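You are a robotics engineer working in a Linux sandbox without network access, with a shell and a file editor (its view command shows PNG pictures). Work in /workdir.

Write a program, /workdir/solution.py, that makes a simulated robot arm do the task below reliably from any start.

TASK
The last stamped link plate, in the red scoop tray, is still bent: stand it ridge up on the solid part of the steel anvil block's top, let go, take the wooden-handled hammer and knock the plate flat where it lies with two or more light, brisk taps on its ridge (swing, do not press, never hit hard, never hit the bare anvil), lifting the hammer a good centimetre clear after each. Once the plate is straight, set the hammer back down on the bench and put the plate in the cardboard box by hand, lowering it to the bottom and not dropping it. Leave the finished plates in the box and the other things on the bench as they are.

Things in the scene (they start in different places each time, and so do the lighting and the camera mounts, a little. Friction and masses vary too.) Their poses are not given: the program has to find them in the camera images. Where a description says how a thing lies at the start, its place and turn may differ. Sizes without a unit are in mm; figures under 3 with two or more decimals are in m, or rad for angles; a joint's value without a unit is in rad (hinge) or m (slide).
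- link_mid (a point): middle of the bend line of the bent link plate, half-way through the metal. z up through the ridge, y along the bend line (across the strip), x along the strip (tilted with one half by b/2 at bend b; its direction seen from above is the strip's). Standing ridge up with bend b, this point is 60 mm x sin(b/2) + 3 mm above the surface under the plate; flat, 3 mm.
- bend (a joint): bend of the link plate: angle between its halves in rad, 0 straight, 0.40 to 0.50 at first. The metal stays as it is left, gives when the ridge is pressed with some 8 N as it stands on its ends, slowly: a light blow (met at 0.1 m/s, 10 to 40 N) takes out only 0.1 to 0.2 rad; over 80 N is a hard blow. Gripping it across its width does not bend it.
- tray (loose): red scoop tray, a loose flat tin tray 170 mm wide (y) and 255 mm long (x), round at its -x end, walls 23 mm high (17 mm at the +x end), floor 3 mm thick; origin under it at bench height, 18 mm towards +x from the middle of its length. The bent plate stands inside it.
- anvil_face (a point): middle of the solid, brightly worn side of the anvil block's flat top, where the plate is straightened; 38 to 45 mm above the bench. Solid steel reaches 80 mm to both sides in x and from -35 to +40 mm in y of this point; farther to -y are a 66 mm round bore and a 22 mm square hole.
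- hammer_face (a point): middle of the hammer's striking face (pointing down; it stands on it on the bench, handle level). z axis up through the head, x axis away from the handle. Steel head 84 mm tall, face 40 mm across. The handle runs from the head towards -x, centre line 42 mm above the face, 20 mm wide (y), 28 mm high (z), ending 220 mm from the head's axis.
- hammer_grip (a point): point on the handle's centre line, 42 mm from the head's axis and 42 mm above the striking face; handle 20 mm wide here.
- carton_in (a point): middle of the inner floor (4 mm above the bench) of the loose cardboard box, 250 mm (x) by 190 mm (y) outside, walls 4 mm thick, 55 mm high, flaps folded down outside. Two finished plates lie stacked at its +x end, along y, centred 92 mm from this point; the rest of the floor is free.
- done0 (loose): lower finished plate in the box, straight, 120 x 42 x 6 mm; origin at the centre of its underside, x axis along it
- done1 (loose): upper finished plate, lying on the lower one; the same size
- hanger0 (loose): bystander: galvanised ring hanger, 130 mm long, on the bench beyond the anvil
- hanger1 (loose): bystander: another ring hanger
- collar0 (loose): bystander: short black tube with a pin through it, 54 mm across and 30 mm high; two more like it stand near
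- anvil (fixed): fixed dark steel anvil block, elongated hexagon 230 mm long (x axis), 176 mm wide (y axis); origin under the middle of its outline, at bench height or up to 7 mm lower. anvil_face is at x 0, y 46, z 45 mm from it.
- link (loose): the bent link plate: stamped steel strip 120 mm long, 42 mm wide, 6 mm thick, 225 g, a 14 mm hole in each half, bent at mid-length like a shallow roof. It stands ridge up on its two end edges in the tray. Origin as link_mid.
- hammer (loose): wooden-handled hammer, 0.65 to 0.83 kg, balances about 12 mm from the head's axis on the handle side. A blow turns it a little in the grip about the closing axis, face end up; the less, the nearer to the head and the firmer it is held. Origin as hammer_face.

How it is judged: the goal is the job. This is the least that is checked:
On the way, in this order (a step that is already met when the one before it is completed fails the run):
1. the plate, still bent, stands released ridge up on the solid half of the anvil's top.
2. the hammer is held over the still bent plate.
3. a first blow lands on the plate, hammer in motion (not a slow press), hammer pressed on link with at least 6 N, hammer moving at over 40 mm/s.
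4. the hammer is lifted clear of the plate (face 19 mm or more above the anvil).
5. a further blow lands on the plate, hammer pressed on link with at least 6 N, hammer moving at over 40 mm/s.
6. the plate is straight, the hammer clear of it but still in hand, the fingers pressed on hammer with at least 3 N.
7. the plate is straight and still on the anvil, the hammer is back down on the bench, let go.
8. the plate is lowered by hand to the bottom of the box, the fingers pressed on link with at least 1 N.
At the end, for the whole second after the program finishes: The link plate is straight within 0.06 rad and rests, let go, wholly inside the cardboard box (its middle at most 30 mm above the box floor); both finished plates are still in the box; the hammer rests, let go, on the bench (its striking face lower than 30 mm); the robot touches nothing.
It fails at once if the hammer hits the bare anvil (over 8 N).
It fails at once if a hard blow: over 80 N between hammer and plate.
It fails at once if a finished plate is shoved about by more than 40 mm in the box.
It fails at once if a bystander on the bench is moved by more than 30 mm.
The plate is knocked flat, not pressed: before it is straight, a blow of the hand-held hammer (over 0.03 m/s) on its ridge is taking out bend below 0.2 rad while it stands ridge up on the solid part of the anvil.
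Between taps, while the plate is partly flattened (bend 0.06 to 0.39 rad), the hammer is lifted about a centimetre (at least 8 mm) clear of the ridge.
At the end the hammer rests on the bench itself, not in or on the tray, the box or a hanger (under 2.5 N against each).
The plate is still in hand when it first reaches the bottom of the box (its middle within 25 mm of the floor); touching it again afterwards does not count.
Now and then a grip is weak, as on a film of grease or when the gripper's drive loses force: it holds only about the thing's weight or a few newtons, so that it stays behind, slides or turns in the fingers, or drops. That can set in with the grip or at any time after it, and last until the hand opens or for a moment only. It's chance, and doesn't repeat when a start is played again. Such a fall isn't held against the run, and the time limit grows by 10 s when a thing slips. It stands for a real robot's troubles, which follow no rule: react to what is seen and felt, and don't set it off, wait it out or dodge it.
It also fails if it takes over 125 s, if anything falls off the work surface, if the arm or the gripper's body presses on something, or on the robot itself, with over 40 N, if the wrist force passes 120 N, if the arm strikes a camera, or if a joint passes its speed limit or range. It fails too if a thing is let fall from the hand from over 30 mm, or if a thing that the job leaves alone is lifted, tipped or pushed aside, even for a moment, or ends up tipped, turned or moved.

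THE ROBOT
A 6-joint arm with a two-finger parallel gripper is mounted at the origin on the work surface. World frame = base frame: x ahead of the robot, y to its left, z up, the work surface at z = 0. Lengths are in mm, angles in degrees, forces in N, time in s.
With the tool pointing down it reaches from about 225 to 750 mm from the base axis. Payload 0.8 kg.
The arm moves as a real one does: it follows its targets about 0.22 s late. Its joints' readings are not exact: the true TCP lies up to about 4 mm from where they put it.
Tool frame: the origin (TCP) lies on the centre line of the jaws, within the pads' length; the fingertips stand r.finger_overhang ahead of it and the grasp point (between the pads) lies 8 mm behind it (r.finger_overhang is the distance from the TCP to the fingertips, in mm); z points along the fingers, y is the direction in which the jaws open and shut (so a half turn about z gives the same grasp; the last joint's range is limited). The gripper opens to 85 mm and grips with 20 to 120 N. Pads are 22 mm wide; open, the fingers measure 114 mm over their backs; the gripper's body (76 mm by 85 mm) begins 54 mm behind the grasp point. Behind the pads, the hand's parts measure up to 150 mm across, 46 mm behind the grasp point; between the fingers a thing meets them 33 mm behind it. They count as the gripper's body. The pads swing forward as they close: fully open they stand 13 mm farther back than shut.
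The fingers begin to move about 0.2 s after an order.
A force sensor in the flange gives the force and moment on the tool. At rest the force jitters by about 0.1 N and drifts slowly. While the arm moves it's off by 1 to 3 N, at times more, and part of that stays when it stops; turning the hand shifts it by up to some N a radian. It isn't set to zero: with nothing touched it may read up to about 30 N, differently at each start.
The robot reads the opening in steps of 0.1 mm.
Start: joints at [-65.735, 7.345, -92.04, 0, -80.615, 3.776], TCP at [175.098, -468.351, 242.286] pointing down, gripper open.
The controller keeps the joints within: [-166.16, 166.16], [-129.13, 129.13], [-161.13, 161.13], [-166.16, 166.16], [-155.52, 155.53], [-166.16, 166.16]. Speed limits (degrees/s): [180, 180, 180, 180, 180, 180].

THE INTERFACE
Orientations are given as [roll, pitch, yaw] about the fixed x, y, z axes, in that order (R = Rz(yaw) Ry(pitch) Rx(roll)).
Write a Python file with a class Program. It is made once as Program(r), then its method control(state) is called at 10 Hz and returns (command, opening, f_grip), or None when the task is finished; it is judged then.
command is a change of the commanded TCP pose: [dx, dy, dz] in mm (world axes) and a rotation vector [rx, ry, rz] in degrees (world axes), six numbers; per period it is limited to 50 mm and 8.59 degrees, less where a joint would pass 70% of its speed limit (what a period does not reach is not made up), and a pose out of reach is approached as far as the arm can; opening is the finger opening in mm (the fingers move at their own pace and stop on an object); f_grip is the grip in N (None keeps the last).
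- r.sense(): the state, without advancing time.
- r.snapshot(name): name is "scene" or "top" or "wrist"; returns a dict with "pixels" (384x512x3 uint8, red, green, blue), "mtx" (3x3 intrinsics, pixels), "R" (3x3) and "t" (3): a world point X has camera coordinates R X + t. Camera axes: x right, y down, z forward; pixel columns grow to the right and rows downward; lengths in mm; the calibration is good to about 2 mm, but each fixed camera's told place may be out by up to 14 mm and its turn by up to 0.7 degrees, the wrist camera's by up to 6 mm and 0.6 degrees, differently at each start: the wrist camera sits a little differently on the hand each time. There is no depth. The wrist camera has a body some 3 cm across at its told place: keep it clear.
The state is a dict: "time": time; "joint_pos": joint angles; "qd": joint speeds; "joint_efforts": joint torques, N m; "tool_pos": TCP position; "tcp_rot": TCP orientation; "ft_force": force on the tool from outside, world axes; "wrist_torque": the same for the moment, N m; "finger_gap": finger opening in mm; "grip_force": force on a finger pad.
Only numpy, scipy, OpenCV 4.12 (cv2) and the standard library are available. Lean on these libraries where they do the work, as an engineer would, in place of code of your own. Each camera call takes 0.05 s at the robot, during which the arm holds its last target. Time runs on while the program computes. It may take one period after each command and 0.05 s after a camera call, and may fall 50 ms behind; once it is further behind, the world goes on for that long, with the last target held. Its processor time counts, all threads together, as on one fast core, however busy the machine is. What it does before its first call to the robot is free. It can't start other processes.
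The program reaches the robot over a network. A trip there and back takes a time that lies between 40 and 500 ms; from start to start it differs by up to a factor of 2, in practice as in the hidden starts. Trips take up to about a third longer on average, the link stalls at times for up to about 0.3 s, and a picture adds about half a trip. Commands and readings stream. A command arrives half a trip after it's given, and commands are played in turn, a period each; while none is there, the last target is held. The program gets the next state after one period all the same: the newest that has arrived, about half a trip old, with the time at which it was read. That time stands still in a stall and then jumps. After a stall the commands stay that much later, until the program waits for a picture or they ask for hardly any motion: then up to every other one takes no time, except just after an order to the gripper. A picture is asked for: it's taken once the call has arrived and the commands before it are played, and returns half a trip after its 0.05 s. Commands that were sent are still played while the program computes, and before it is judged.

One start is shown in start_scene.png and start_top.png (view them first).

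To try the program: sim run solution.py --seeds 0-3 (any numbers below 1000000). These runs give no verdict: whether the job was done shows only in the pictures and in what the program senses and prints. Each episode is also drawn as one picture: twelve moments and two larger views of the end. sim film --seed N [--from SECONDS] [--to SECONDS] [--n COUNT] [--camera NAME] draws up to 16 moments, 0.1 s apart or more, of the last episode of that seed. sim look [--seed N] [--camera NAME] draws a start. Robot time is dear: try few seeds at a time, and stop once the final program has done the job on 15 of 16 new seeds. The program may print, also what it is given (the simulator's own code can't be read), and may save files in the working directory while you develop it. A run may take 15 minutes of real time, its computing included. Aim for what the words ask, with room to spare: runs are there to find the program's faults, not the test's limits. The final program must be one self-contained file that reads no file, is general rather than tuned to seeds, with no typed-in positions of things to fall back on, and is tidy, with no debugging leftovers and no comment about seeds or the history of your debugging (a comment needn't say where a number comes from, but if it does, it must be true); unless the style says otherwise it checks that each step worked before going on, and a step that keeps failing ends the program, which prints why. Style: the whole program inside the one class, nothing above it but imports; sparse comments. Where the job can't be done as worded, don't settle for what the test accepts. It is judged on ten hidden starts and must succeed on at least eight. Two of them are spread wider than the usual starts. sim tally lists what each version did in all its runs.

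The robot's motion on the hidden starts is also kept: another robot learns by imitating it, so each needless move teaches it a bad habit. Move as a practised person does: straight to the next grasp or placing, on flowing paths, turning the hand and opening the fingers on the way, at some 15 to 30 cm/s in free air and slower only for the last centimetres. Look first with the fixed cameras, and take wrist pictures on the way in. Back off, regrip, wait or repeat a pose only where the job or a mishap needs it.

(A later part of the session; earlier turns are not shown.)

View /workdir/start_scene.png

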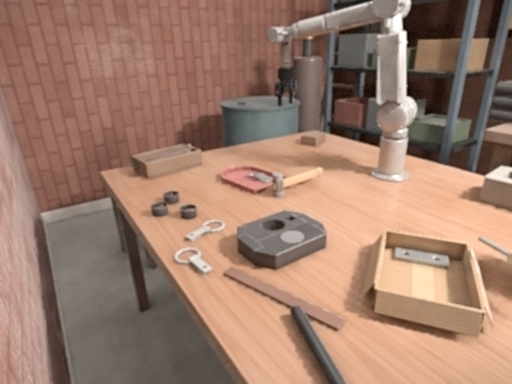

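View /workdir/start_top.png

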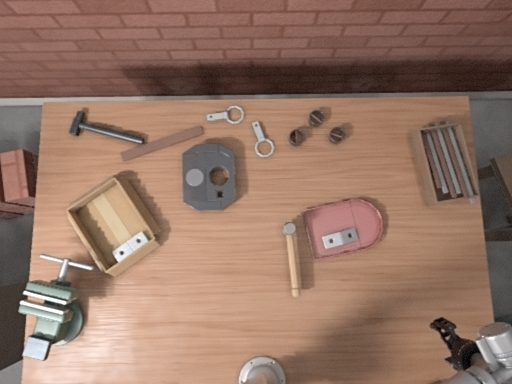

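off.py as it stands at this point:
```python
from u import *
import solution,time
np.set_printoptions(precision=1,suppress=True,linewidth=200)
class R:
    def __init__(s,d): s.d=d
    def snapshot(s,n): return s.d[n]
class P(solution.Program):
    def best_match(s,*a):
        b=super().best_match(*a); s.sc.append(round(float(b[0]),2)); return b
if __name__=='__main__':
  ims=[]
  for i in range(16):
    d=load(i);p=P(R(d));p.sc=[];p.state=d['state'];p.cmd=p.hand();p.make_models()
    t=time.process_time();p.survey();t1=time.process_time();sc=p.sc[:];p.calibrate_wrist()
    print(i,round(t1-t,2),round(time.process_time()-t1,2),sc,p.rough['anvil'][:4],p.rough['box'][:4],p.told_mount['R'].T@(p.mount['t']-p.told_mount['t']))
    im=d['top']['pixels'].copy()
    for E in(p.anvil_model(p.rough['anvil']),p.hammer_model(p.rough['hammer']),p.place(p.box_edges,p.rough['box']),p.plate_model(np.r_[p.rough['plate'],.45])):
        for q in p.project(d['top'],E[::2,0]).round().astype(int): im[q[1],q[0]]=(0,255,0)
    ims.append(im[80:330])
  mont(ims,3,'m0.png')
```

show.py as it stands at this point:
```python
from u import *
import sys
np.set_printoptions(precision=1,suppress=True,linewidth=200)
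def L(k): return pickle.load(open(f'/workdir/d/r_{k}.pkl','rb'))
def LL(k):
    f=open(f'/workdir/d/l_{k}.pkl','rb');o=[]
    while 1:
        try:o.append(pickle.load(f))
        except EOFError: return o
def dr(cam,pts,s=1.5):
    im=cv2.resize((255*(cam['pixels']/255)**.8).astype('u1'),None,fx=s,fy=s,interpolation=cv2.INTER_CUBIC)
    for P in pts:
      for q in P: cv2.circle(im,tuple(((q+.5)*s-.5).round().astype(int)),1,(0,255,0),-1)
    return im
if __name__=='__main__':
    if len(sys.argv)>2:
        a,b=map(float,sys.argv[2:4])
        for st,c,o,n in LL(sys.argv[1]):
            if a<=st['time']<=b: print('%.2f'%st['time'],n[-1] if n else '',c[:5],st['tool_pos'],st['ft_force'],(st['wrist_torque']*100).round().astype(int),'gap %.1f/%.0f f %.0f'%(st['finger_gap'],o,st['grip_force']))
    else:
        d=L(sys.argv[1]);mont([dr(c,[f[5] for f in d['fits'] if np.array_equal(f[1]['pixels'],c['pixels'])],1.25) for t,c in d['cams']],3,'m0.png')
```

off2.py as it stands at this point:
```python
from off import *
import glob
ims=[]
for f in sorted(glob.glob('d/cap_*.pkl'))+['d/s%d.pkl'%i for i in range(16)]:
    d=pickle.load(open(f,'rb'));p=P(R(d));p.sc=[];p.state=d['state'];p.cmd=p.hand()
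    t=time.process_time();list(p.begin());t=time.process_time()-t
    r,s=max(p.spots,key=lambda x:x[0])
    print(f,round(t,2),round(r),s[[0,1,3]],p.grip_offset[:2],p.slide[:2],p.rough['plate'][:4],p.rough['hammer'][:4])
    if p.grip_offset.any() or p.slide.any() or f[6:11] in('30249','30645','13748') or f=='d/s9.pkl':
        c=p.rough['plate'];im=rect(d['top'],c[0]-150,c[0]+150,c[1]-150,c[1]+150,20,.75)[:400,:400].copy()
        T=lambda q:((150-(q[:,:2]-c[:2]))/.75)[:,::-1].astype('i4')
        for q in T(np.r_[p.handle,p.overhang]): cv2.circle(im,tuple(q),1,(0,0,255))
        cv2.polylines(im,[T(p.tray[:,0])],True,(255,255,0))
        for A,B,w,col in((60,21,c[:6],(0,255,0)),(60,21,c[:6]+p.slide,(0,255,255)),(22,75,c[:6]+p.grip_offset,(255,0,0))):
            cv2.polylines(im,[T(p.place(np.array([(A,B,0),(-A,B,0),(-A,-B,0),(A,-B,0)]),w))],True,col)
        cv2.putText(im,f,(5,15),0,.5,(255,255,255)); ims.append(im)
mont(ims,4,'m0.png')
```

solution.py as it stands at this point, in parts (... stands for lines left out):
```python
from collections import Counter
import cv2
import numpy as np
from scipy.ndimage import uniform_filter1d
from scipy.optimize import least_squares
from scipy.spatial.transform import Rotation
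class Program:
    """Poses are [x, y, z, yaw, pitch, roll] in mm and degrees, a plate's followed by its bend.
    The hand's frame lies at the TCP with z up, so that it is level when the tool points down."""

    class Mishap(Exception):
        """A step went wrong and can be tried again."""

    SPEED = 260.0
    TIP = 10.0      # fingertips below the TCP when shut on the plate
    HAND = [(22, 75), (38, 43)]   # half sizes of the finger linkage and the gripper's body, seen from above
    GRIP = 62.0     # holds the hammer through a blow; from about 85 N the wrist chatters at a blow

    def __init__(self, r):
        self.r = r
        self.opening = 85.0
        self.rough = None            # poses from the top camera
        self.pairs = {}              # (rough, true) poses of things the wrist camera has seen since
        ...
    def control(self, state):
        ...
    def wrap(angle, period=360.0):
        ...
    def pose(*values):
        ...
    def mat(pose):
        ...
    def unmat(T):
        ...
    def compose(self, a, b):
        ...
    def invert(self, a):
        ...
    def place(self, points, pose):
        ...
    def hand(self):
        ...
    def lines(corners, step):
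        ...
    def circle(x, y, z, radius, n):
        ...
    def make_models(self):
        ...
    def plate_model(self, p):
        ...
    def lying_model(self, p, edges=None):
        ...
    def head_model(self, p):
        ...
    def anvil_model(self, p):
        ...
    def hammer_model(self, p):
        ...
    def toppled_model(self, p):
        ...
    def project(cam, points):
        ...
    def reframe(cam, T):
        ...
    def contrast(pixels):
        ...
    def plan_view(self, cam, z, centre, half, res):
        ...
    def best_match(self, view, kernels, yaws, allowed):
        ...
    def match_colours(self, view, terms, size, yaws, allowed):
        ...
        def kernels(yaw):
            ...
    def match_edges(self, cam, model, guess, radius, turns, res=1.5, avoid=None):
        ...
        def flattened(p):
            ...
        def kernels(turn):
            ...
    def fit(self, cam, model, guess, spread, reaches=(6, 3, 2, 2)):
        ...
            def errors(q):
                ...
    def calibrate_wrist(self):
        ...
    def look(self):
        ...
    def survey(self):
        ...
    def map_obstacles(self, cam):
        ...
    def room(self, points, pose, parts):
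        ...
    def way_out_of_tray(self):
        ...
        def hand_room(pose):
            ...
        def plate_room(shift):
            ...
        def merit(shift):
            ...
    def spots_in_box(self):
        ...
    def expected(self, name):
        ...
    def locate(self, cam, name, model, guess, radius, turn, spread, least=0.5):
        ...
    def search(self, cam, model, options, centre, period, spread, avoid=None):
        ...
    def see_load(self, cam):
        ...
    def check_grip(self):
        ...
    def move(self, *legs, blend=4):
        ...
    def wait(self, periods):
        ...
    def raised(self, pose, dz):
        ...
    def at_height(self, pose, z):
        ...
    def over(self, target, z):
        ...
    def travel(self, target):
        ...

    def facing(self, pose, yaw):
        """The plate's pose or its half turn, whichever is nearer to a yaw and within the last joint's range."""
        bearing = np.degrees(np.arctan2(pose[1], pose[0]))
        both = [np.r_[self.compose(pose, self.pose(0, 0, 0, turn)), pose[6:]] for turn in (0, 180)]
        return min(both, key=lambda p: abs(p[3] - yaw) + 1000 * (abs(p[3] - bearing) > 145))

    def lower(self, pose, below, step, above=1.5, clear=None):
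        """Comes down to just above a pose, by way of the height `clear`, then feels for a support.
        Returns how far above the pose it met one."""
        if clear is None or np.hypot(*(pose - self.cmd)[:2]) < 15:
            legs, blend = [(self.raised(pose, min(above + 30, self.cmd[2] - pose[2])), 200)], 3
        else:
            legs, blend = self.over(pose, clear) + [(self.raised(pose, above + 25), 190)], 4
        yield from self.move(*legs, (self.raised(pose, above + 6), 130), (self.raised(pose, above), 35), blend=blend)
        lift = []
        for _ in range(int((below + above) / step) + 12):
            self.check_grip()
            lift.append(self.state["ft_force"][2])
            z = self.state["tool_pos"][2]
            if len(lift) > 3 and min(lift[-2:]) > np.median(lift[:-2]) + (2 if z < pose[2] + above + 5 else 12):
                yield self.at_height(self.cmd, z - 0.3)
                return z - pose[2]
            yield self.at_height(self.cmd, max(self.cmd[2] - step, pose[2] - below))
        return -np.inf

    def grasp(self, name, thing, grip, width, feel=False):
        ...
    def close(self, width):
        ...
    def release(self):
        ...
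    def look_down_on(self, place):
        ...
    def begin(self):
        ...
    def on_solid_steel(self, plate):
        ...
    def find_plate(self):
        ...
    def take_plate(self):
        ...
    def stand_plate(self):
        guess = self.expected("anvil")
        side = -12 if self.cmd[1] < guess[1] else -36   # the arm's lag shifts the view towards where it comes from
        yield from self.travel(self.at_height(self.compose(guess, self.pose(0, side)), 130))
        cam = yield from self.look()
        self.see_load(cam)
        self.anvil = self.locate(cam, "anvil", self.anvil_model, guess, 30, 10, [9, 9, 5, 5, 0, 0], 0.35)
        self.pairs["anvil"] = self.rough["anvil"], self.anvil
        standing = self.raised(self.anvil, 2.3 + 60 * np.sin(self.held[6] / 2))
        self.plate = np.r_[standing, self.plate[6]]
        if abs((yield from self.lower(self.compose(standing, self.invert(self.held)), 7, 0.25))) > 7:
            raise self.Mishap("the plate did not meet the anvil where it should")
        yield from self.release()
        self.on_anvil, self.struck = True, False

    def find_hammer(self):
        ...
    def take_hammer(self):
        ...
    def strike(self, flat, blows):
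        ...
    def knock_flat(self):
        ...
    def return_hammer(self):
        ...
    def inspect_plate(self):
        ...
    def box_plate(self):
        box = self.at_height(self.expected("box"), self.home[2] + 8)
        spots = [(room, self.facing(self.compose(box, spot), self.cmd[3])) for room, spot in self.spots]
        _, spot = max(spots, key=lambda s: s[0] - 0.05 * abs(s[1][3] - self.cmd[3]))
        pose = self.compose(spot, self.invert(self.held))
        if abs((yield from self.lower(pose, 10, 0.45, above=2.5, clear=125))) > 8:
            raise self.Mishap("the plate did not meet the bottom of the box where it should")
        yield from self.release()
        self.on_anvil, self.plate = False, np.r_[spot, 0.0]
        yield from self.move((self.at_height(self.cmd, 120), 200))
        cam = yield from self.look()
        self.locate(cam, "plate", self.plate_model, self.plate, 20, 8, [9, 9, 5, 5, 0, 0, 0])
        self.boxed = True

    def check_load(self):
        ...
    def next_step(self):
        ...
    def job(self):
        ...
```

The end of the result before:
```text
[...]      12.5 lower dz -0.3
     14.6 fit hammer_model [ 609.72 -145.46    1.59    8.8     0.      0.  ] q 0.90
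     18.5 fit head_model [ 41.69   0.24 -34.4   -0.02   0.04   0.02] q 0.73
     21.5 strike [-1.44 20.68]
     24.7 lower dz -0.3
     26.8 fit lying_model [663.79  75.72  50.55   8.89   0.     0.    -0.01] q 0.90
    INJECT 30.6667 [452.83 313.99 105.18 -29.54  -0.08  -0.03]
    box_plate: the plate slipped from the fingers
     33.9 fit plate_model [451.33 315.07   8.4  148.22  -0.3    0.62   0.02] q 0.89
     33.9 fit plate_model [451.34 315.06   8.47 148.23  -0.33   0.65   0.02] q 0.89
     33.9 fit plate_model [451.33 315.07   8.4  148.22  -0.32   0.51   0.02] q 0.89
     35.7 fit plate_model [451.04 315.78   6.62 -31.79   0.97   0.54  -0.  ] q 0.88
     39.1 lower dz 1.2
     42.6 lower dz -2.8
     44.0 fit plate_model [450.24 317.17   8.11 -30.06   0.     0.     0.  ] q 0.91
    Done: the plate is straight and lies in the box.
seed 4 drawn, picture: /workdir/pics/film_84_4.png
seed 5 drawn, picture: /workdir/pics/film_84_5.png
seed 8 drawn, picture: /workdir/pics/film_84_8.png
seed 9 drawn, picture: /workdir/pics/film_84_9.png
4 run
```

```bash
cd /workdir; cat > off3.py <<'E'
from off import *
import glob
o=[]
for f in sorted(glob.glob('d/cap_*.pkl'))+['d/s%d.pkl'%i for i in range(16)]:
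    d=pickle.load(open(f,'rb'));p=P(R(d));p.sc=[];p.state=d['state'];p.cmd=p.hand();list(p.begin())
    c=p.place(np.array([(x,y,0) for x in(-11,11) for y in(-41,41)]),p.rough['plate'][:6]+p.grip_offset)
    o.append((round(min(cv2.pointPolygonTest(p.tray,tuple(q[:2]),True) for q in c),1),f))
print(sorted(o)[:8])
E
python3 off3.py; python3 -c "
from show import *
lg=LL(15863);T=np.array([l[0]['time'] for l in lg]);P=np.array([l[0]['tool_pos'] for l in lg]);G=np.array([l[0]['finger_gap'] for l in lg])
im=np.full((700,1800,3),255,'u1');t=np.arange(0,T[-1],.1);Q=np.stack([np.interp(t,T,P[:,i]) for i in range(3)],1);v=np.linalg.norm(np.gradient(Q,.1,axis=0),axis=1)
for y,c in((690-v,(255,0,0)),(390-Q[:,2]*1.5,(0,0,255)),(390-np.interp(t,T,G),(0,160,0))): cv2.polylines(im,[np.c_[t*48,y].astype('i4')],False,c,2)
for k in range(0,38,2): cv2.putText(im,str(k),(k*48,410),0,.5,(0,0,0))
cv2.imwrite('m0.png',im[...,::-1])"
```

View /workdir/m0.png

```text
[(21.0, 'd/s4.pkl'), (28.5, 'd/cap_4.pkl'), (28.7, 'd/cap_26845.pkl'), (29.6, 'd/cap_16144.pkl'), (30.4, 'd/cap_30249.pkl'), (30.7, 'd/cap_26011.pkl'), (31.5, 'd/s7.pkl'), (32.4, 'd/cap_30645.pkl')]
```

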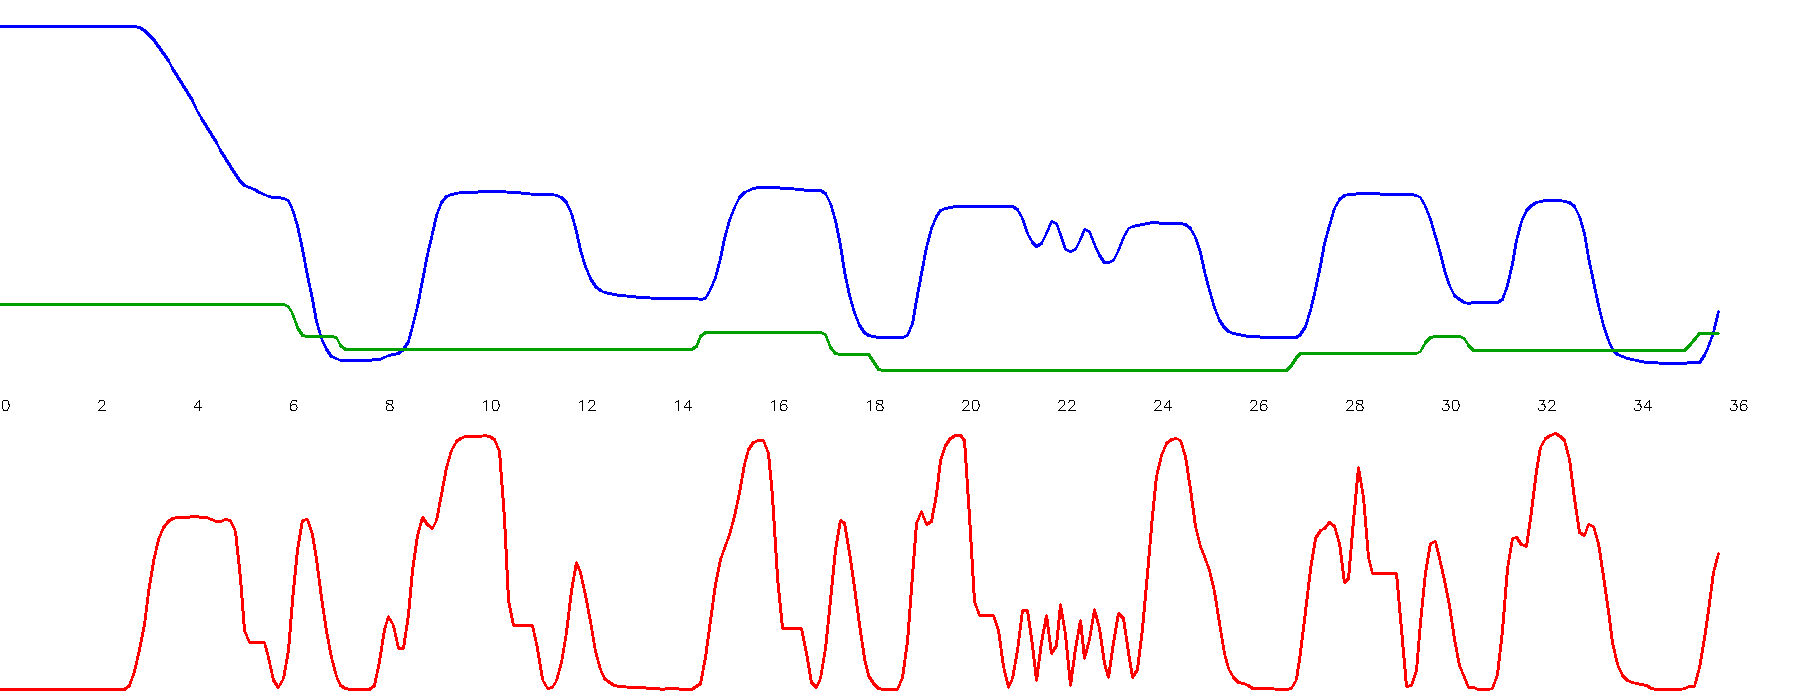

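```bash
cd /workdir; python3 - <<'E'
s=open('solution.py').read()
def rep(a,b):
    global s
    assert s.count(a)==1,a
    s=s.replace(a,b)
rep("self.anvil, 2.3 + 60","self.anvil, 1.9 + 60")
rep("step, above=1.5, clear","step, above=1.0, clear")
rep("0.45, above=2.5,","0.45, above=1.8,")
rep("    SPEED = 260.0\n    TIP = 10.0      #","    SPEED = 260.0\n    TIP = 10.0                    #")
rep("GRIP = 62.0     # holds the hammer through a blow; from about 85 N the wrist chatters at a blow","GRIP = 62.0                   # enough for the hammer; from about 85 N a blow makes the wrist chatter")
open('solution.py','w').write(s)
E
awk 'length>120' solution.py; sed -n '/def survey/,/def over/p' solution.py; sim run solution.py --seeds 2001-2004
```

```text
    def survey(self):
        """Rough poses of the plate, the anvil, the hammer and the box from the top camera."""
        cam = self.r.snapshot("top")
        rect = lambda a, b, x=0, y=0: lambda u, v: (abs(u - x) <= a) & (abs(v - y) <= b)
        disc = lambda radius, y=0: lambda u, v: np.hypot(u, v - y) <= radius
        minus = lambda f, g: lambda u, v: f(u, v) & ~g(u, v)
        views = {z: self.plan_view(cam, z, (500, 0), (400, 740), 5.0) for z in (14, 42, 52, 84)}
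        x, y = views[14]["x"], views[14]["y"]
        away = lambda p, distance: np.hypot(x - p[0], y - p[1]) > distance
        in_reach = away((0, 0), 230) & ~away((0, 0), 830) & (x > 200)
        strip, around = rect(56, 17), minus(rect(75, 36), rect(63, 24))
        found = {"plate": self.match_colours(views[14], [("steel", strip, around), ("tin", around, strip)],
                                             85, range(-90, 90, 6), in_reach)}
        found["anvil"] = self.match_colours(
            views[42], [("steel", minus(rect(95, 75, 0, -46), disc(36, -82)), disc(28, -82)),
                        ("smooth steel", rect(95, 75, 0, -46), minus(rect(130, 105, 0, -46), rect(118, 93, 0, -46))),
                        ("light", disc(24), minus(disc(42), disc(32)))], 200, range(-180, 180, 10), in_reach)
        in_reach &= away(found["plate"][1], 80) & away(found["anvil"][1], 100)
        found["finished plates"] = self.match_colours(
            views[14], [("steel", strip, around), ("card", around, strip)], 85, range(-90, 90, 6), in_reach)
        found["hammer"] = self.match_colours(
            dict(views[84], wood=views[52]["wood"]),
            [("steel", disc(18), minus(disc(42), disc(30))),
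             ("wood", rect(85, 8, -125), minus(rect(85, 22, -125), rect(85, 13, -125)))],
            215, range(-180, 180, 4), in_reach)
        for name, (score, _) in found.items():
            if score < 0.9:
                raise self.Mishap(f"the top camera does not show the {name}")
        rough = {name: pose for name, (_, pose) in found.items()}
        stack = rough["finished plates"] * [1, 1, 0, 1, 0, 0]
        sides = [self.compose(stack, self.pose(0, 92 * side, 0, -90 * side)) for side in (-1, 1)]
        boxes = [self.match_edges(cam, lambda p: self.place(self.box_edges, p), box, 20, range(-8, 9, 2), 2.5)
                 for box in sides]
        score, box = max(boxes, key=lambda m: m[0])
        if score < 0.3:
            raise self.Mishap("the top camera does not show the box")
        rough["box"] = box
        rough["plate"] = self.fit(cam, self.plate_model, np.r_[self.at_height(rough["plate"], 19), 0.45],
                                  [5, 5, 0, 4, 0, 0, 0], (3, 2, 2))[0]
        rough["hammer"] = self.fit(cam, self.hammer_model, self.at_height(rough["hammer"], 0),
                                   [3, 3, 0, 2, 0, 0], (2, 2))[0]
        self.rough = rough
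        self.map_obstacles(cam)

    def map_obstacles(self, cam):
        """The tray's outline, the hammer's handle, and other steel, which is taken to stand at hand height."""
        view = self.plan_view(cam, 20, self.rough["plate"][:2], 200, 3.0)
        _, labels, stats, _ = cv2.connectedComponentsWithStats((view["tin"] > 0.5).astype(np.uint8))
        tin = labels == 1 + stats[1:, cv2.CC_STAT_AREA].argmax()
        self.tray = cv2.convexHull(np.c_[view["x"][tin], view["y"][tin]].astype(np.float32))
        self.handle = self.place(self.lines([(0, 10, 0), (-220, 10, 0), (-220, -10, 0), (0, -10, 0)], 4)[:, 0],
                                 self.rough["hammer"])
        pixels = cam["pixels"].copy()
        for low in (self.plate_model(self.rough["plate"]), self.anvil_model(self.rough["anvil"]),
                    self.plate_model(np.r_[self.rough["finished plates"], 0])):
            outline = cv2.convexHull(self.project(cam, low[:, 0]).round().astype(np.int32))
            for thickness in (-1, 9):
                cv2.drawContours(pixels, [outline], 0, (160, 120, 80), thickness)
        view = self.plan_view(dict(cam, pixels=pixels), 78, (500, 0), (350, 700), 4.0)
        self.overhang = np.stack([view["x"], view["y"], 0 * view["x"]], -1)[view["steel"] - view["card"] > 0.55]

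    def room(self, points, pose, parts):
        """Least distance, seen from above, from obstacle points to rectangles (half sizes) centred on a pose."""
        local = abs(self.place(points, self.invert(pose))[:, None, :2])
        return np.linalg.norm(np.maximum(local - parts, 0), axis=2).min(initial=99)

    def way_out_of_tray(self):
        """Where along the plate the hand has room to grip, and how to shift the plate before it can rise."""
        plate = self.rough["plate"][:6]
        overhang = self.overhang[np.hypot(*(self.overhang - plate[:3]).T[:2]) < 180]

        def hand_room(pose):
            return min(self.room(self.handle, pose, [(14, 54)]), self.room(overhang, pose, self.HAND), 12)
        along = max(range(-28, 29, 4), key=lambda x: hand_room(self.compose(plate, self.pose(x))) - 0.1 * abs(x))
        corners = np.array([(x, y, 0) for a, b, c in ((0, 60, 21), (along, 11, 36))
                            for x in (a - b, a + b) for y in (-c, c)])

        def plate_room(shift):
            return min(self.room(np.r_[self.handle, overhang], plate + shift, [(60, 21)]), 12)

        def merit(shift):
            wall = min(cv2.pointPolygonTest(self.tray, tuple(p[:2]), True) for p in self.place(corners, plate + shift))
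            hand = hand_room(self.compose(plate + shift, self.pose(along)))
            return plate_room(shift) + hand + 2 * min(wall, 8) - 0.05 * np.linalg.norm(shift)
        shift = self.pose()
        if plate_room(shift) < 7:
            shift = max((self.pose(x, y) for x in range(-60, 61, 6) for y in range(-60, 61, 6)), key=merit)
        return (self.compose(plate, self.pose(along)) - plate) * [1, 1, 0, 0, 0, 0], shift

    def spots_in_box(self):
        """Places for the plate in the box's frame, rated by the room left to walls and overhanging steel."""
        box, spots = self.rough["box"], []
        overhang = self.overhang[np.hypot(*(self.overhang - box[:3]).T[:2]) < 180]
        for turn, a, b in ((0, 60, 62), (90, 62, 60)):
            for x in range(-45, 0, 10):
                for y in range(-20, 21, 5):
                    spot = self.pose(x, y, 0, turn)
                    room = min(x - a + 121, 71 - x - a, 91 - abs(y) - b, 25,
                               self.room(overhang, self.compose(box, spot), self.HAND + [(60, 21)]))
                    spots.append((room - 0.05 * np.hypot(x + 25, y), spot))
        return spots

    def expected(self, name):
        """A top camera pose, corrected by the shift, turn and scale that the wrist camera has revealed."""
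        pose = self.rough[name].copy()
        rows = lambda p: np.array([[1, 0, p[0] - pose[0], pose[1] - p[1]], [0, 1, p[1] - pose[1], p[0] - pose[0]]])
        A = np.vstack([np.diag([0.1, 0.1, 250, 250])] + [rows(seen) for seen, _ in self.pairs.values()])
        b = np.concatenate([np.zeros(4)] + [true[:2] - seen[:2] for seen, true in self.pairs.values()])
        pose[:2] += np.linalg.lstsq(A, b, rcond=None)[0][:2]
        return pose

    def locate(self, cam, name, model, guess, radius, turn, spread, least=0.5):
        _, start = self.match_edges(cam, model, guess, radius, np.arange(-turn, turn + 1, 2))
        pose, share = self.fit(cam, model, start, spread)
        if share < least:
            self.lost[name] = guess
            raise self.Mishap(f"the {name} is not where it was expected")
        return pose

    def search(self, cam, model, options, centre, period, spread, avoid=None):
        """Finds a thing at any turn around a centre; options are poses it may have taken.
        Returns the best pose and the share of its edges found."""
        found = []
        for guess in options:
            guess = np.r_[centre[:2], guess[2:]]
            _, guess = self.match_edges(cam, model, guess, 150, range(0, period, 6), 2.5, avoid)
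            _, guess = self.match_edges(cam, model, guess, 12, range(-6, 7, 2))
            found.append(self.fit(cam, model, guess, spread, (10, 6, 3, 2, 2)))
        pose, share = max(found, key=lambda f: f[1])
        pose[3] = self.wrap(pose[3])
        return pose, share

    def see_load(self, cam):
        """Updates the load's pose in the hand's frame, also if it has turned or slid between the pads."""
        cam = self.reframe(cam, self.mat(cam["hand"]))
        model, spread, pivot = {"plate": (self.plate_model, [5, 1, 2, 1, 3, 0, 0.02], self.pose(0, 0, -3)),
                                "hammer": (self.head_model, [5, 3, 5, 0, 0, 0], self.pose(0, 0, 8))}[self.load]
        pose, share = self.fit(cam, model, self.match_edges(cam, model, self.held, 6, [0], 1.0)[1], spread)
        if share < 0.55:
            loose = self.compose(self.invert(pivot), self.held)
            turned = [np.r_[self.compose(pivot + self.pose(0, 0, -drop, 0, pitch), loose), self.held[6:]]
                      for pitch in range(-30, 46, 5) for drop in (0, 7)]
            starts = sorted((self.match_edges(cam, model, p, 6, [0]) for p in turned), key=lambda m: -m[0])
            pose, share = max([(pose, share)] + [self.fit(cam, model, p, spread, (10, 6, 3, 2)) for _, p in starts[:4]],
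                              key=lambda f: f[1])
        if share < 0.4:
            raise self.Mishap(f"the {self.load} is not to be seen in the hand")
        if self.load == "hammer":
            # Only the head's top shows; where it has swung to about the grip gives the tilt.
            top = self.compose(pose, self.pose(0, 0, 84))
            pitch = np.degrees(np.arctan2(top[0], top[2] - pivot[2])) - 45
            pose = self.compose(self.pose(*top[:3], 0, pitch * (abs(pitch) > 4)), self.pose(0, 0, -84))
        self.held = pose

    # Motion

    def check_grip(self):
        if not self.load:
            return
        if abs(self.state["finger_gap"] - self.gap) > 4:
            name, self.load = self.load, None
            self.lost[name] = self.last_felt
            raise self.Mishap(f"the {name} slipped from the fingers")
        if self.state["grip_force"] > 1:
            self.last_felt = self.compose(self.hand(), self.held)
        if self.load == "hammer" and not self.regrip and self.state["grip_force"] < 0.7 * self.GRIP:
            self.regrip = True
            raise self.Mishap("the grip on the hammer has weakened")

    def move(self, *legs, blend=4):
        """Follows legs of (pose, speed), rounding the corners over `blend` periods."""
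        points, times = [self.cmd], [0.0]
        for pose, speed in legs:
            step = pose[:6] - points[-1]
            points.append(pose[:6])
            times.append(times[-1] + max(np.linalg.norm(step[:3]) / speed, np.linalg.norm(step[3:]) / 75, 1e-3))
        n = int(np.ceil(times[-1] / 0.1))
        t = np.arange(1 - blend, n + blend + 1) * times[-1] / n
        path = np.stack([np.interp(t, times, axis) for axis in np.transpose(points)], 1)
        path = uniform_filter1d(path, blend, axis=0, mode="nearest", origin=(blend - 1) // 2)
        for pose in path[blend:-1]:
            self.check_grip()
            yield pose

    def wait(self, periods):
        for _ in range(periods):
            self.check_grip()
            yield self.cmd

    def raised(self, pose, dz):
        return pose[:6] + self.pose(0, 0, dz)

    def at_height(self, pose, z):
        return self.raised(pose, z - pose[2])

    def over(self, target, z):
seed 2001: ran (37.41 s, 1.42 s of it while the program computed)
  peaks (forces smoothed over 0.04 s; joint_speed as a share of its limit): {'wrist_N': 17.1, 'joint_speed': 0.23}
  printed:
    Done: the plate is straight and lies in the box.
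seed 2002: ran (42.57 s, 2.0 s of it while the program computed)
  peaks (forces smoothed over 0.04 s; joint_speed as a share of its limit): {'wrist_N': 21.02, 'joint_speed': 0.34}
  printed:
    box_plate: the plate slipped from the fingers
    Done: the plate is straight and lies in the box.
seed 2003: ran (36.09 s, 1.53 s of it while the program computed)
  peaks (forces smoothed over 0.04 s; joint_speed as a share of its limit): {'wrist_N': 18.12, 'joint_speed': 0.33}
  printed:
    Done: the plate is straight and lies in the box.
seed 2004: ran (34.19 s, 1.52 s of it while the program computed)
  peaks (forces smoothed over 0.04 s; joint_speed as a share of its limit): {'wrist_N': 24.43, 'joint_speed': 0.18}
  printed:
    Done: the plate is straight and lies in the box.
seed 2001 drawn, picture: /workdir/pics/film_88_2001.png
seed 2002 drawn, picture: /workdir/pics/film_88_2002.png
seed 2003 drawn, picture: /workdir/pics/film_88_2003.png
seed 2004 drawn, picture: /workdir/pics/film_88_2004.png
4 run
```

View /workdir/pics/film_88_2002.png

```bash
cd /workdir; sim run solution.py --seeds 2005-2010
```

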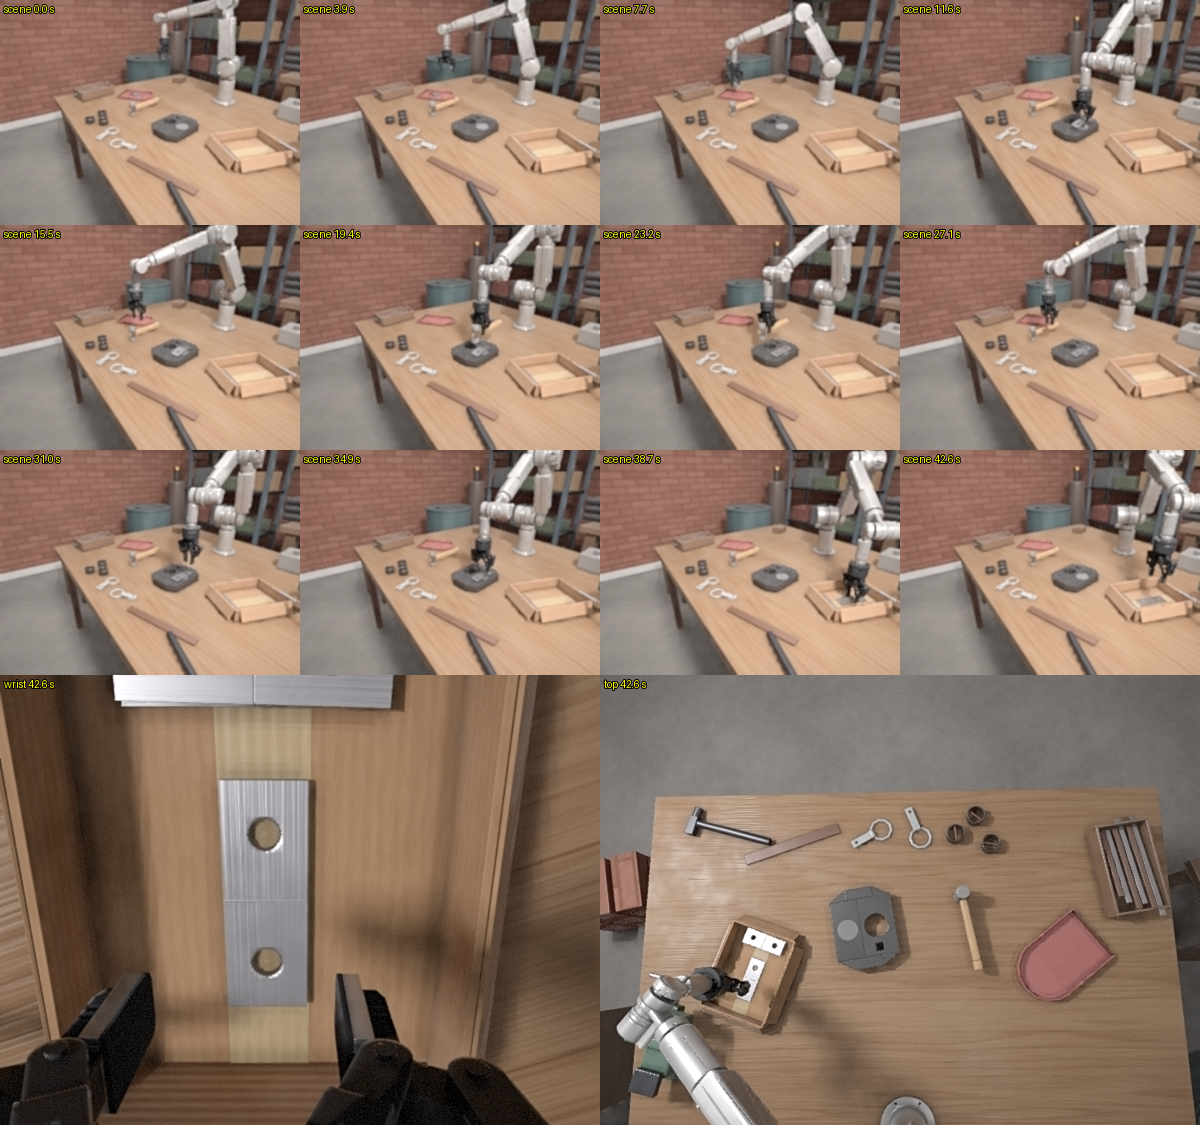

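```text
seed 2005: ran (38.88 s, 1.56 s of it while the program computed)
  peaks (forces smoothed over 0.04 s; joint_speed as a share of its limit): {'wrist_N': 18.04, 'joint_speed': 0.23}
  printed:
    Done: the plate is straight and lies in the box.
seed 2006: ran (39.74 s, 1.57 s of it while the program computed)
  peaks (forces smoothed over 0.04 s; joint_speed as a share of its limit): {'wrist_N': 25.69, 'joint_speed': 0.26}
  printed:
    Done: the plate is straight and lies in the box.
seed 2007: ran (33.58 s, 1.5 s of it while the program computed)
  peaks (forces smoothed over 0.04 s; joint_speed as a share of its limit): {'wrist_N': 22.21, 'joint_speed': 0.17}
  printed:
    Done: the plate is straight and lies in the box.
seed 2008: ran (37.44 s, 1.47 s of it while the program computed)
  peaks (forces smoothed over 0.04 s; joint_speed as a share of its limit): {'wrist_N': 18.77, 'joint_speed': 0.18}
  printed:
    Done: the plate is straight and lies in the box.
seed 2009: ran (39.78 s, 1.49 s of it while the program computed)
  peaks (forces smoothed over 0.04 s; joint_speed as a share of its limit): {'wrist_N': 23.28, 'joint_speed': 0.4}
  printed:
    Done: the plate is straight and lies in the box.
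seed 2010: ran (36.72 s, 1.48 s of it while the program computed)
  peaks (forces smoothed over 0.04 s; joint_speed as a share of its limit): {'wrist_N': 12.84, 'joint_speed': 0.28}
  printed:
    Done: the plate is straight and lies in the box.
seed 2005 drawn, picture: /workdir/pics/film_94_2005.png
seed 2006 drawn, picture: /workdir/pics/film_94_2006.png
seed 2007 drawn, picture: /workdir/pics/film_94_2007.png
seed 2008 drawn, picture: /workdir/pics/film_94_2008.png
seed 2009 drawn, picture: /workdir/pics/film_94_2009.png
seed 2010 drawn, picture: /workdir/pics/film_94_2010.png
6 run
```

```bash
cd /workdir; sim run solution.py --seeds 2011-2016 | grep -v drawn; python3 -c "
import cv2,glob,numpy as np
fs=[sorted(glob.glob(f'pics/film_*_{s}.png'))[-1] for s in range(2001,2017)]
im=[cv2.resize(cv2.imread(f)[675:],None,fx=.55,fy=.55,interpolation=cv2.INTER_AREA) for f in fs]; im+= [im[0]*0]*2
cv2.imwrite('m0.png',np.vstack([np.hstack(im[i:i+3]) for i in range(0,18,3)]))"; sim tally | tail -8
```

View /workdir/m0.png

```text
seed 2011: ran (37.78 s, 1.57 s of it while the program computed)
  peaks (forces smoothed over 0.04 s; joint_speed as a share of its limit): {'wrist_N': 21.09, 'joint_speed': 0.19}
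  printed:
    Done: the plate is straight and lies in the box.
seed 2012: ran (38.06 s, 1.48 s of it while the program computed)
  peaks (forces smoothed over 0.04 s; joint_speed as a share of its limit): {'wrist_N': 24.61, 'joint_speed': 0.27}
  printed:
    Done: the plate is straight and lies in the box.
seed 2013: ran (46.06 s, 3.63 s of it while the program computed)
  peaks (forces smoothed over 0.04 s; joint_speed as a share of its limit): {'wrist_N': 24.78, 'joint_speed': 0.34}
  printed:
    knock_flat: the grip on the hammer has weakened
    return_hammer: the hammer slipped from the fingers
    Done: the plate is straight and lies in the box.
seed 2014: ran (39.91 s, 1.55 s of it while the program computed)
  peaks (forces smoothed over 0.04 s; joint_speed as a share of its limit): {'wrist_N': 16.43, 'joint_speed': 0.37}
  printed:
    Done: the plate is straight and lies in the box.
seed 2015: ran (35.53 s, 1.51 s of it while the program computed)
  peaks (forces smoothed over 0.04 s; joint_speed as a share of its limit): {'wrist_N': 23.7, 'joint_speed': 0.19}
  printed:
    Done: the plate is straight and lies in the box.
seed 2016: ran (38.54 s, 1.52 s of it while the program computed)
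  peaks (forces smoothed over 0.04 s; joint_speed as a share of its limit): {'wrist_N': 25.83, 'joint_speed': 0.22}
  printed:
    Done: the plate is straight and lies in the box.
6 run
version 7, ex2.py: 2 runs, on seeds 6-7; peak wrist force 26 N, highest fall 0 mm, largest shift of a thing to be left alone 0 mm
version 8, ex2.py: 2 runs, on seeds 6-7; peak wrist force 19 N, highest fall 0 mm, largest shift of a thing to be left alone 0 mm
version 9, dev.py: 4 runs, on seeds 6-7,10-11; peak wrist force 22 N, highest fall 0 mm, largest shift of a thing to be left alone 0 mm
version 10, dev.py: 8 runs, on seeds 11-14,101,110-111,117; peak wrist force 22 N, highest fall 0 mm, largest shift of a thing to be left alone 0 mm
version 11, ex3.py: 2 runs, on seeds 11-12; peak wrist force 9 N, highest fall 0 mm, largest shift of a thing to be left alone 0 mm
version 12, inj.py: 8 runs, on seeds 0-5,8-9; peak wrist force 32 N, highest fall 90 mm, largest shift of a thing to be left alone 0 mm
version 13, ex4.py: 1 runs, on seeds 1; peak wrist force 1 N, highest fall 0 mm, largest shift of a thing to be left alone 0 mm
version 14, solution.py as it stands: 16 runs, on seeds 2001-2016; peak wrist force 26 N, highest fall 0 mm, largest shift of a thing to be left alone 0 mm
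```

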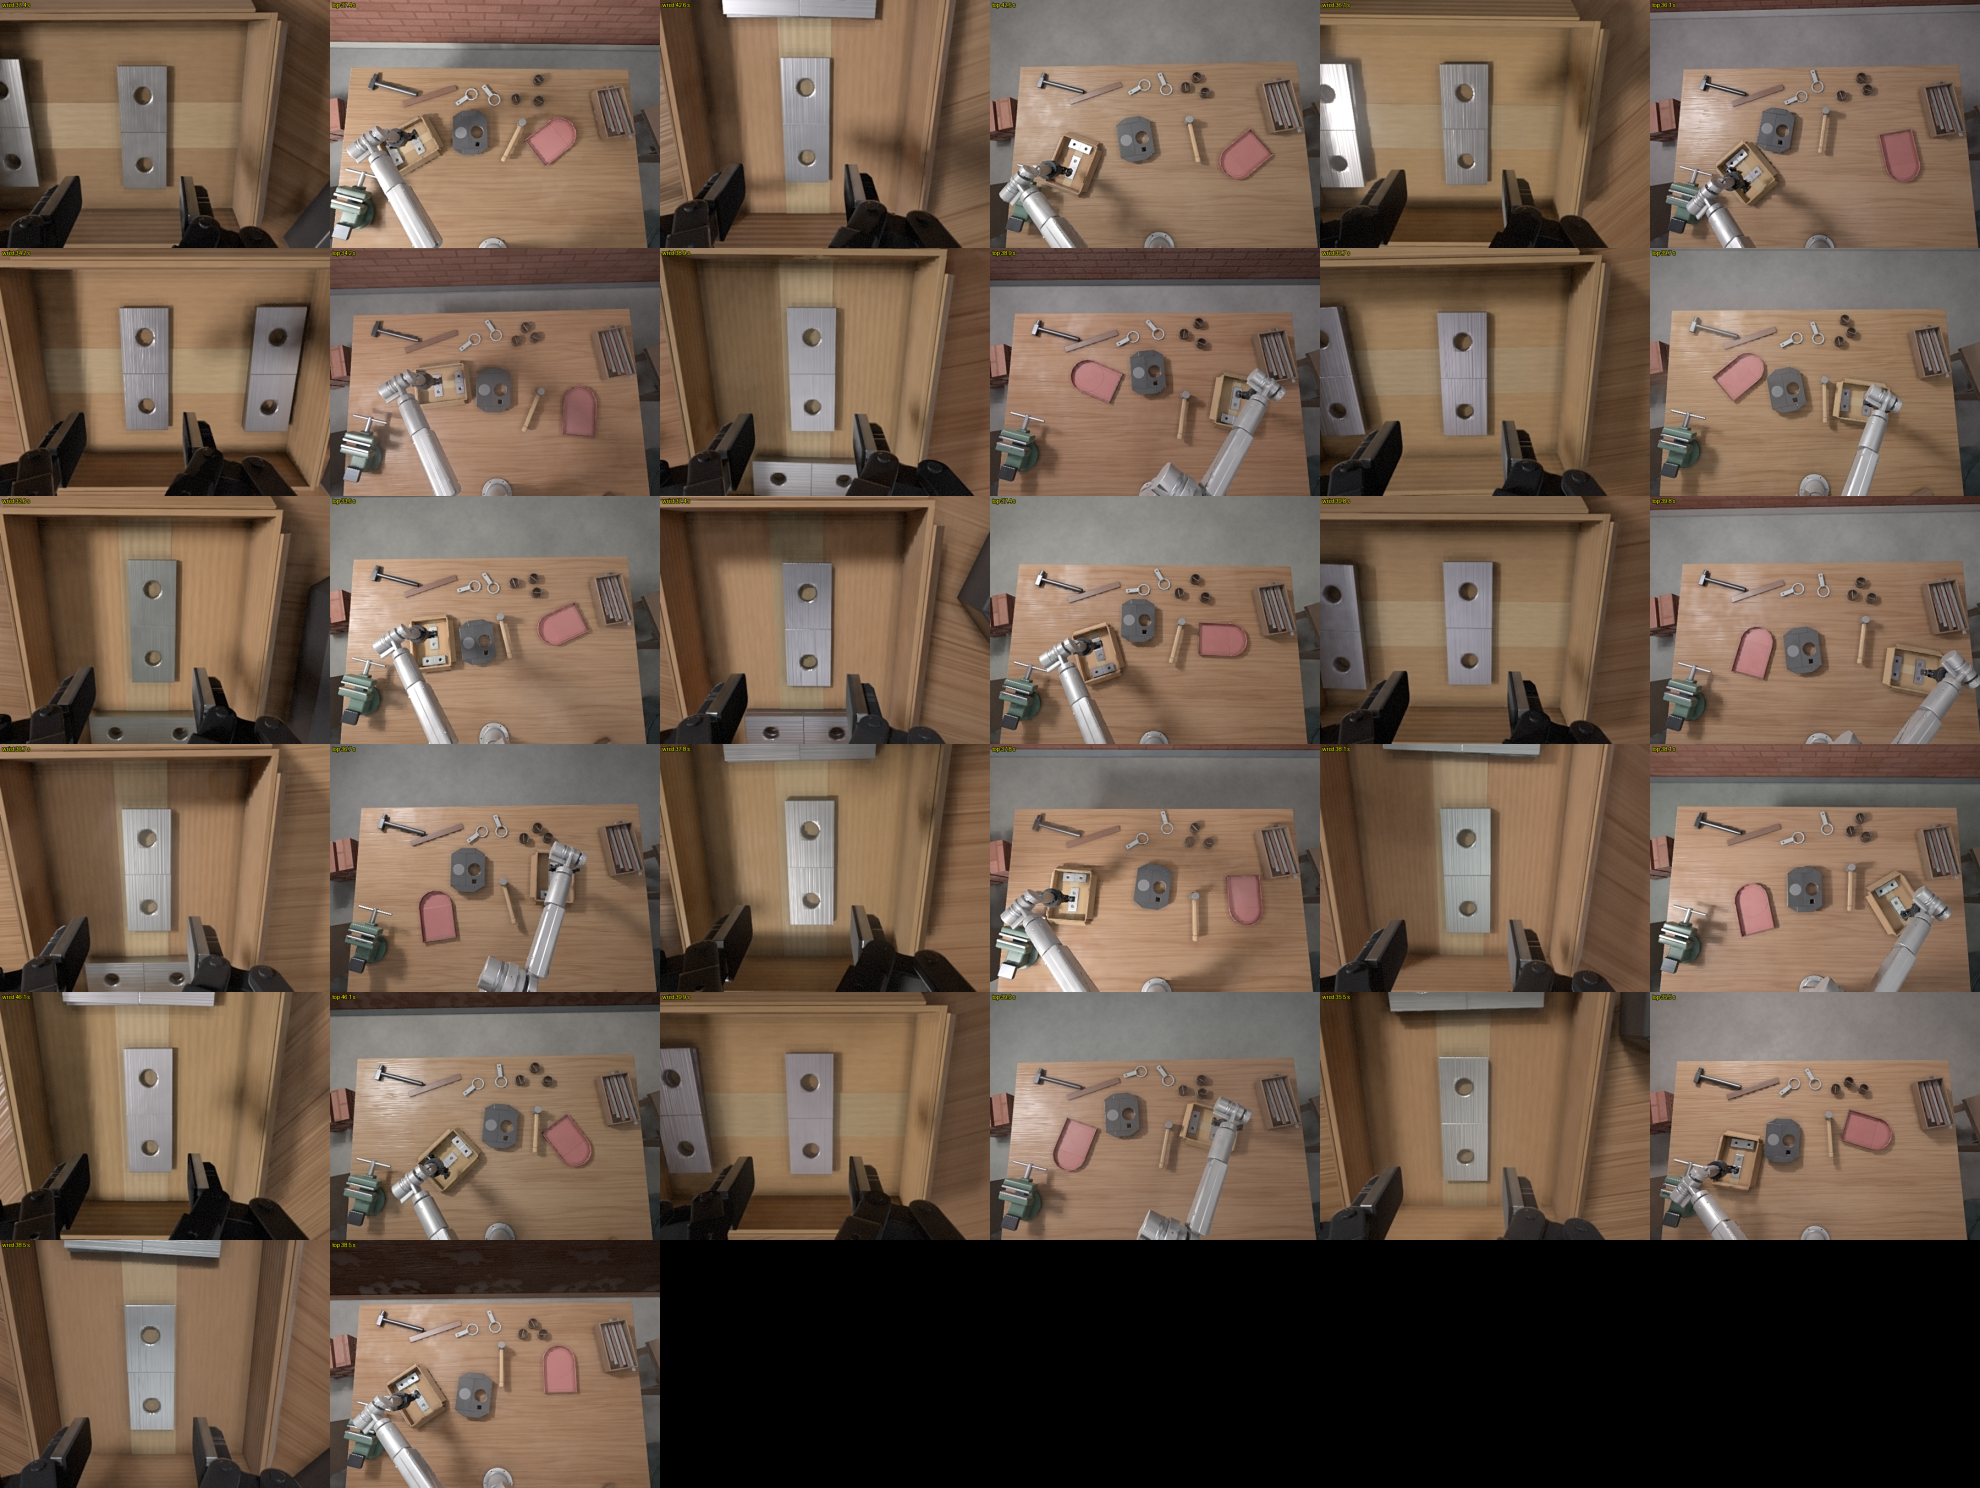

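```bash
cd /workdir && python3 -c "import ast;t=ast.parse(open('solution.py').read());print([type(n).__name__ for n in t.body])"; wc -l solution.py; grep -n -i -E "seed|open\(|imwrite|debug" solution.py; sim tally | tail -40
```

```text
['ImportFrom', 'Import', 'Import', 'ImportFrom', 'ImportFrom', 'ImportFrom', 'ClassDef']
774 solution.py
versions 1-2: 42 runs
version 3, ex1.py: 4 runs, on seeds 0-1,4-5; peak wrist force 18 N, highest fall 0 mm, largest shift of a thing to be left alone 0 mm
version 4, dev.py: 6 runs, on seeds 0-1,6-9; peak wrist force 107 N, highest fall 78 mm, largest shift of a thing to be left alone 19 mm
version 5, dev.py: 4 runs, on seeds 1-4; peak wrist force 19 N, highest fall 0 mm, largest shift of a thing to be left alone 0 mm
version 6, dev.py: 1 runs, on seeds 6; peak wrist force 22 N, highest fall 0 mm, largest shift of a thing to be left alone 0 mm
version 7, ex2.py: 2 runs, on seeds 6-7; peak wrist force 26 N, highest fall 0 mm, largest shift of a thing to be left alone 0 mm
version 8, ex2.py: 2 runs, on seeds 6-7; peak wrist force 19 N, highest fall 0 mm, largest shift of a thing to be left alone 0 mm
version 9, dev.py: 4 runs, on seeds 6-7,10-11; peak wrist force 22 N, highest fall 0 mm, largest shift of a thing to be left alone 0 mm
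version 10, dev.py: 8 runs, on seeds 11-14,101,110-111,117; peak wrist force 22 N, highest fall 0 mm, largest shift of a thing to be left alone 0 mm
version 11, ex3.py: 2 runs, on seeds 11-12; peak wrist force 9 N, highest fall 0 mm, largest shift of a thing to be left alone 0 mm
version 12, inj.py: 8 runs, on seeds 0-5,8-9; peak wrist force 32 N, highest fall 90 mm, largest shift of a thing to be left alone 0 mm
version 13, ex4.py: 1 runs, on seeds 1; peak wrist force 1 N, highest fall 0 mm, largest shift of a thing to be left alone 0 mm
version 14, solution.py as it stands: 16 runs, on seeds 2001-2016; peak wrist force 26 N, highest fall 0 mm, largest shift of a thing to be left alone 0 mm
```

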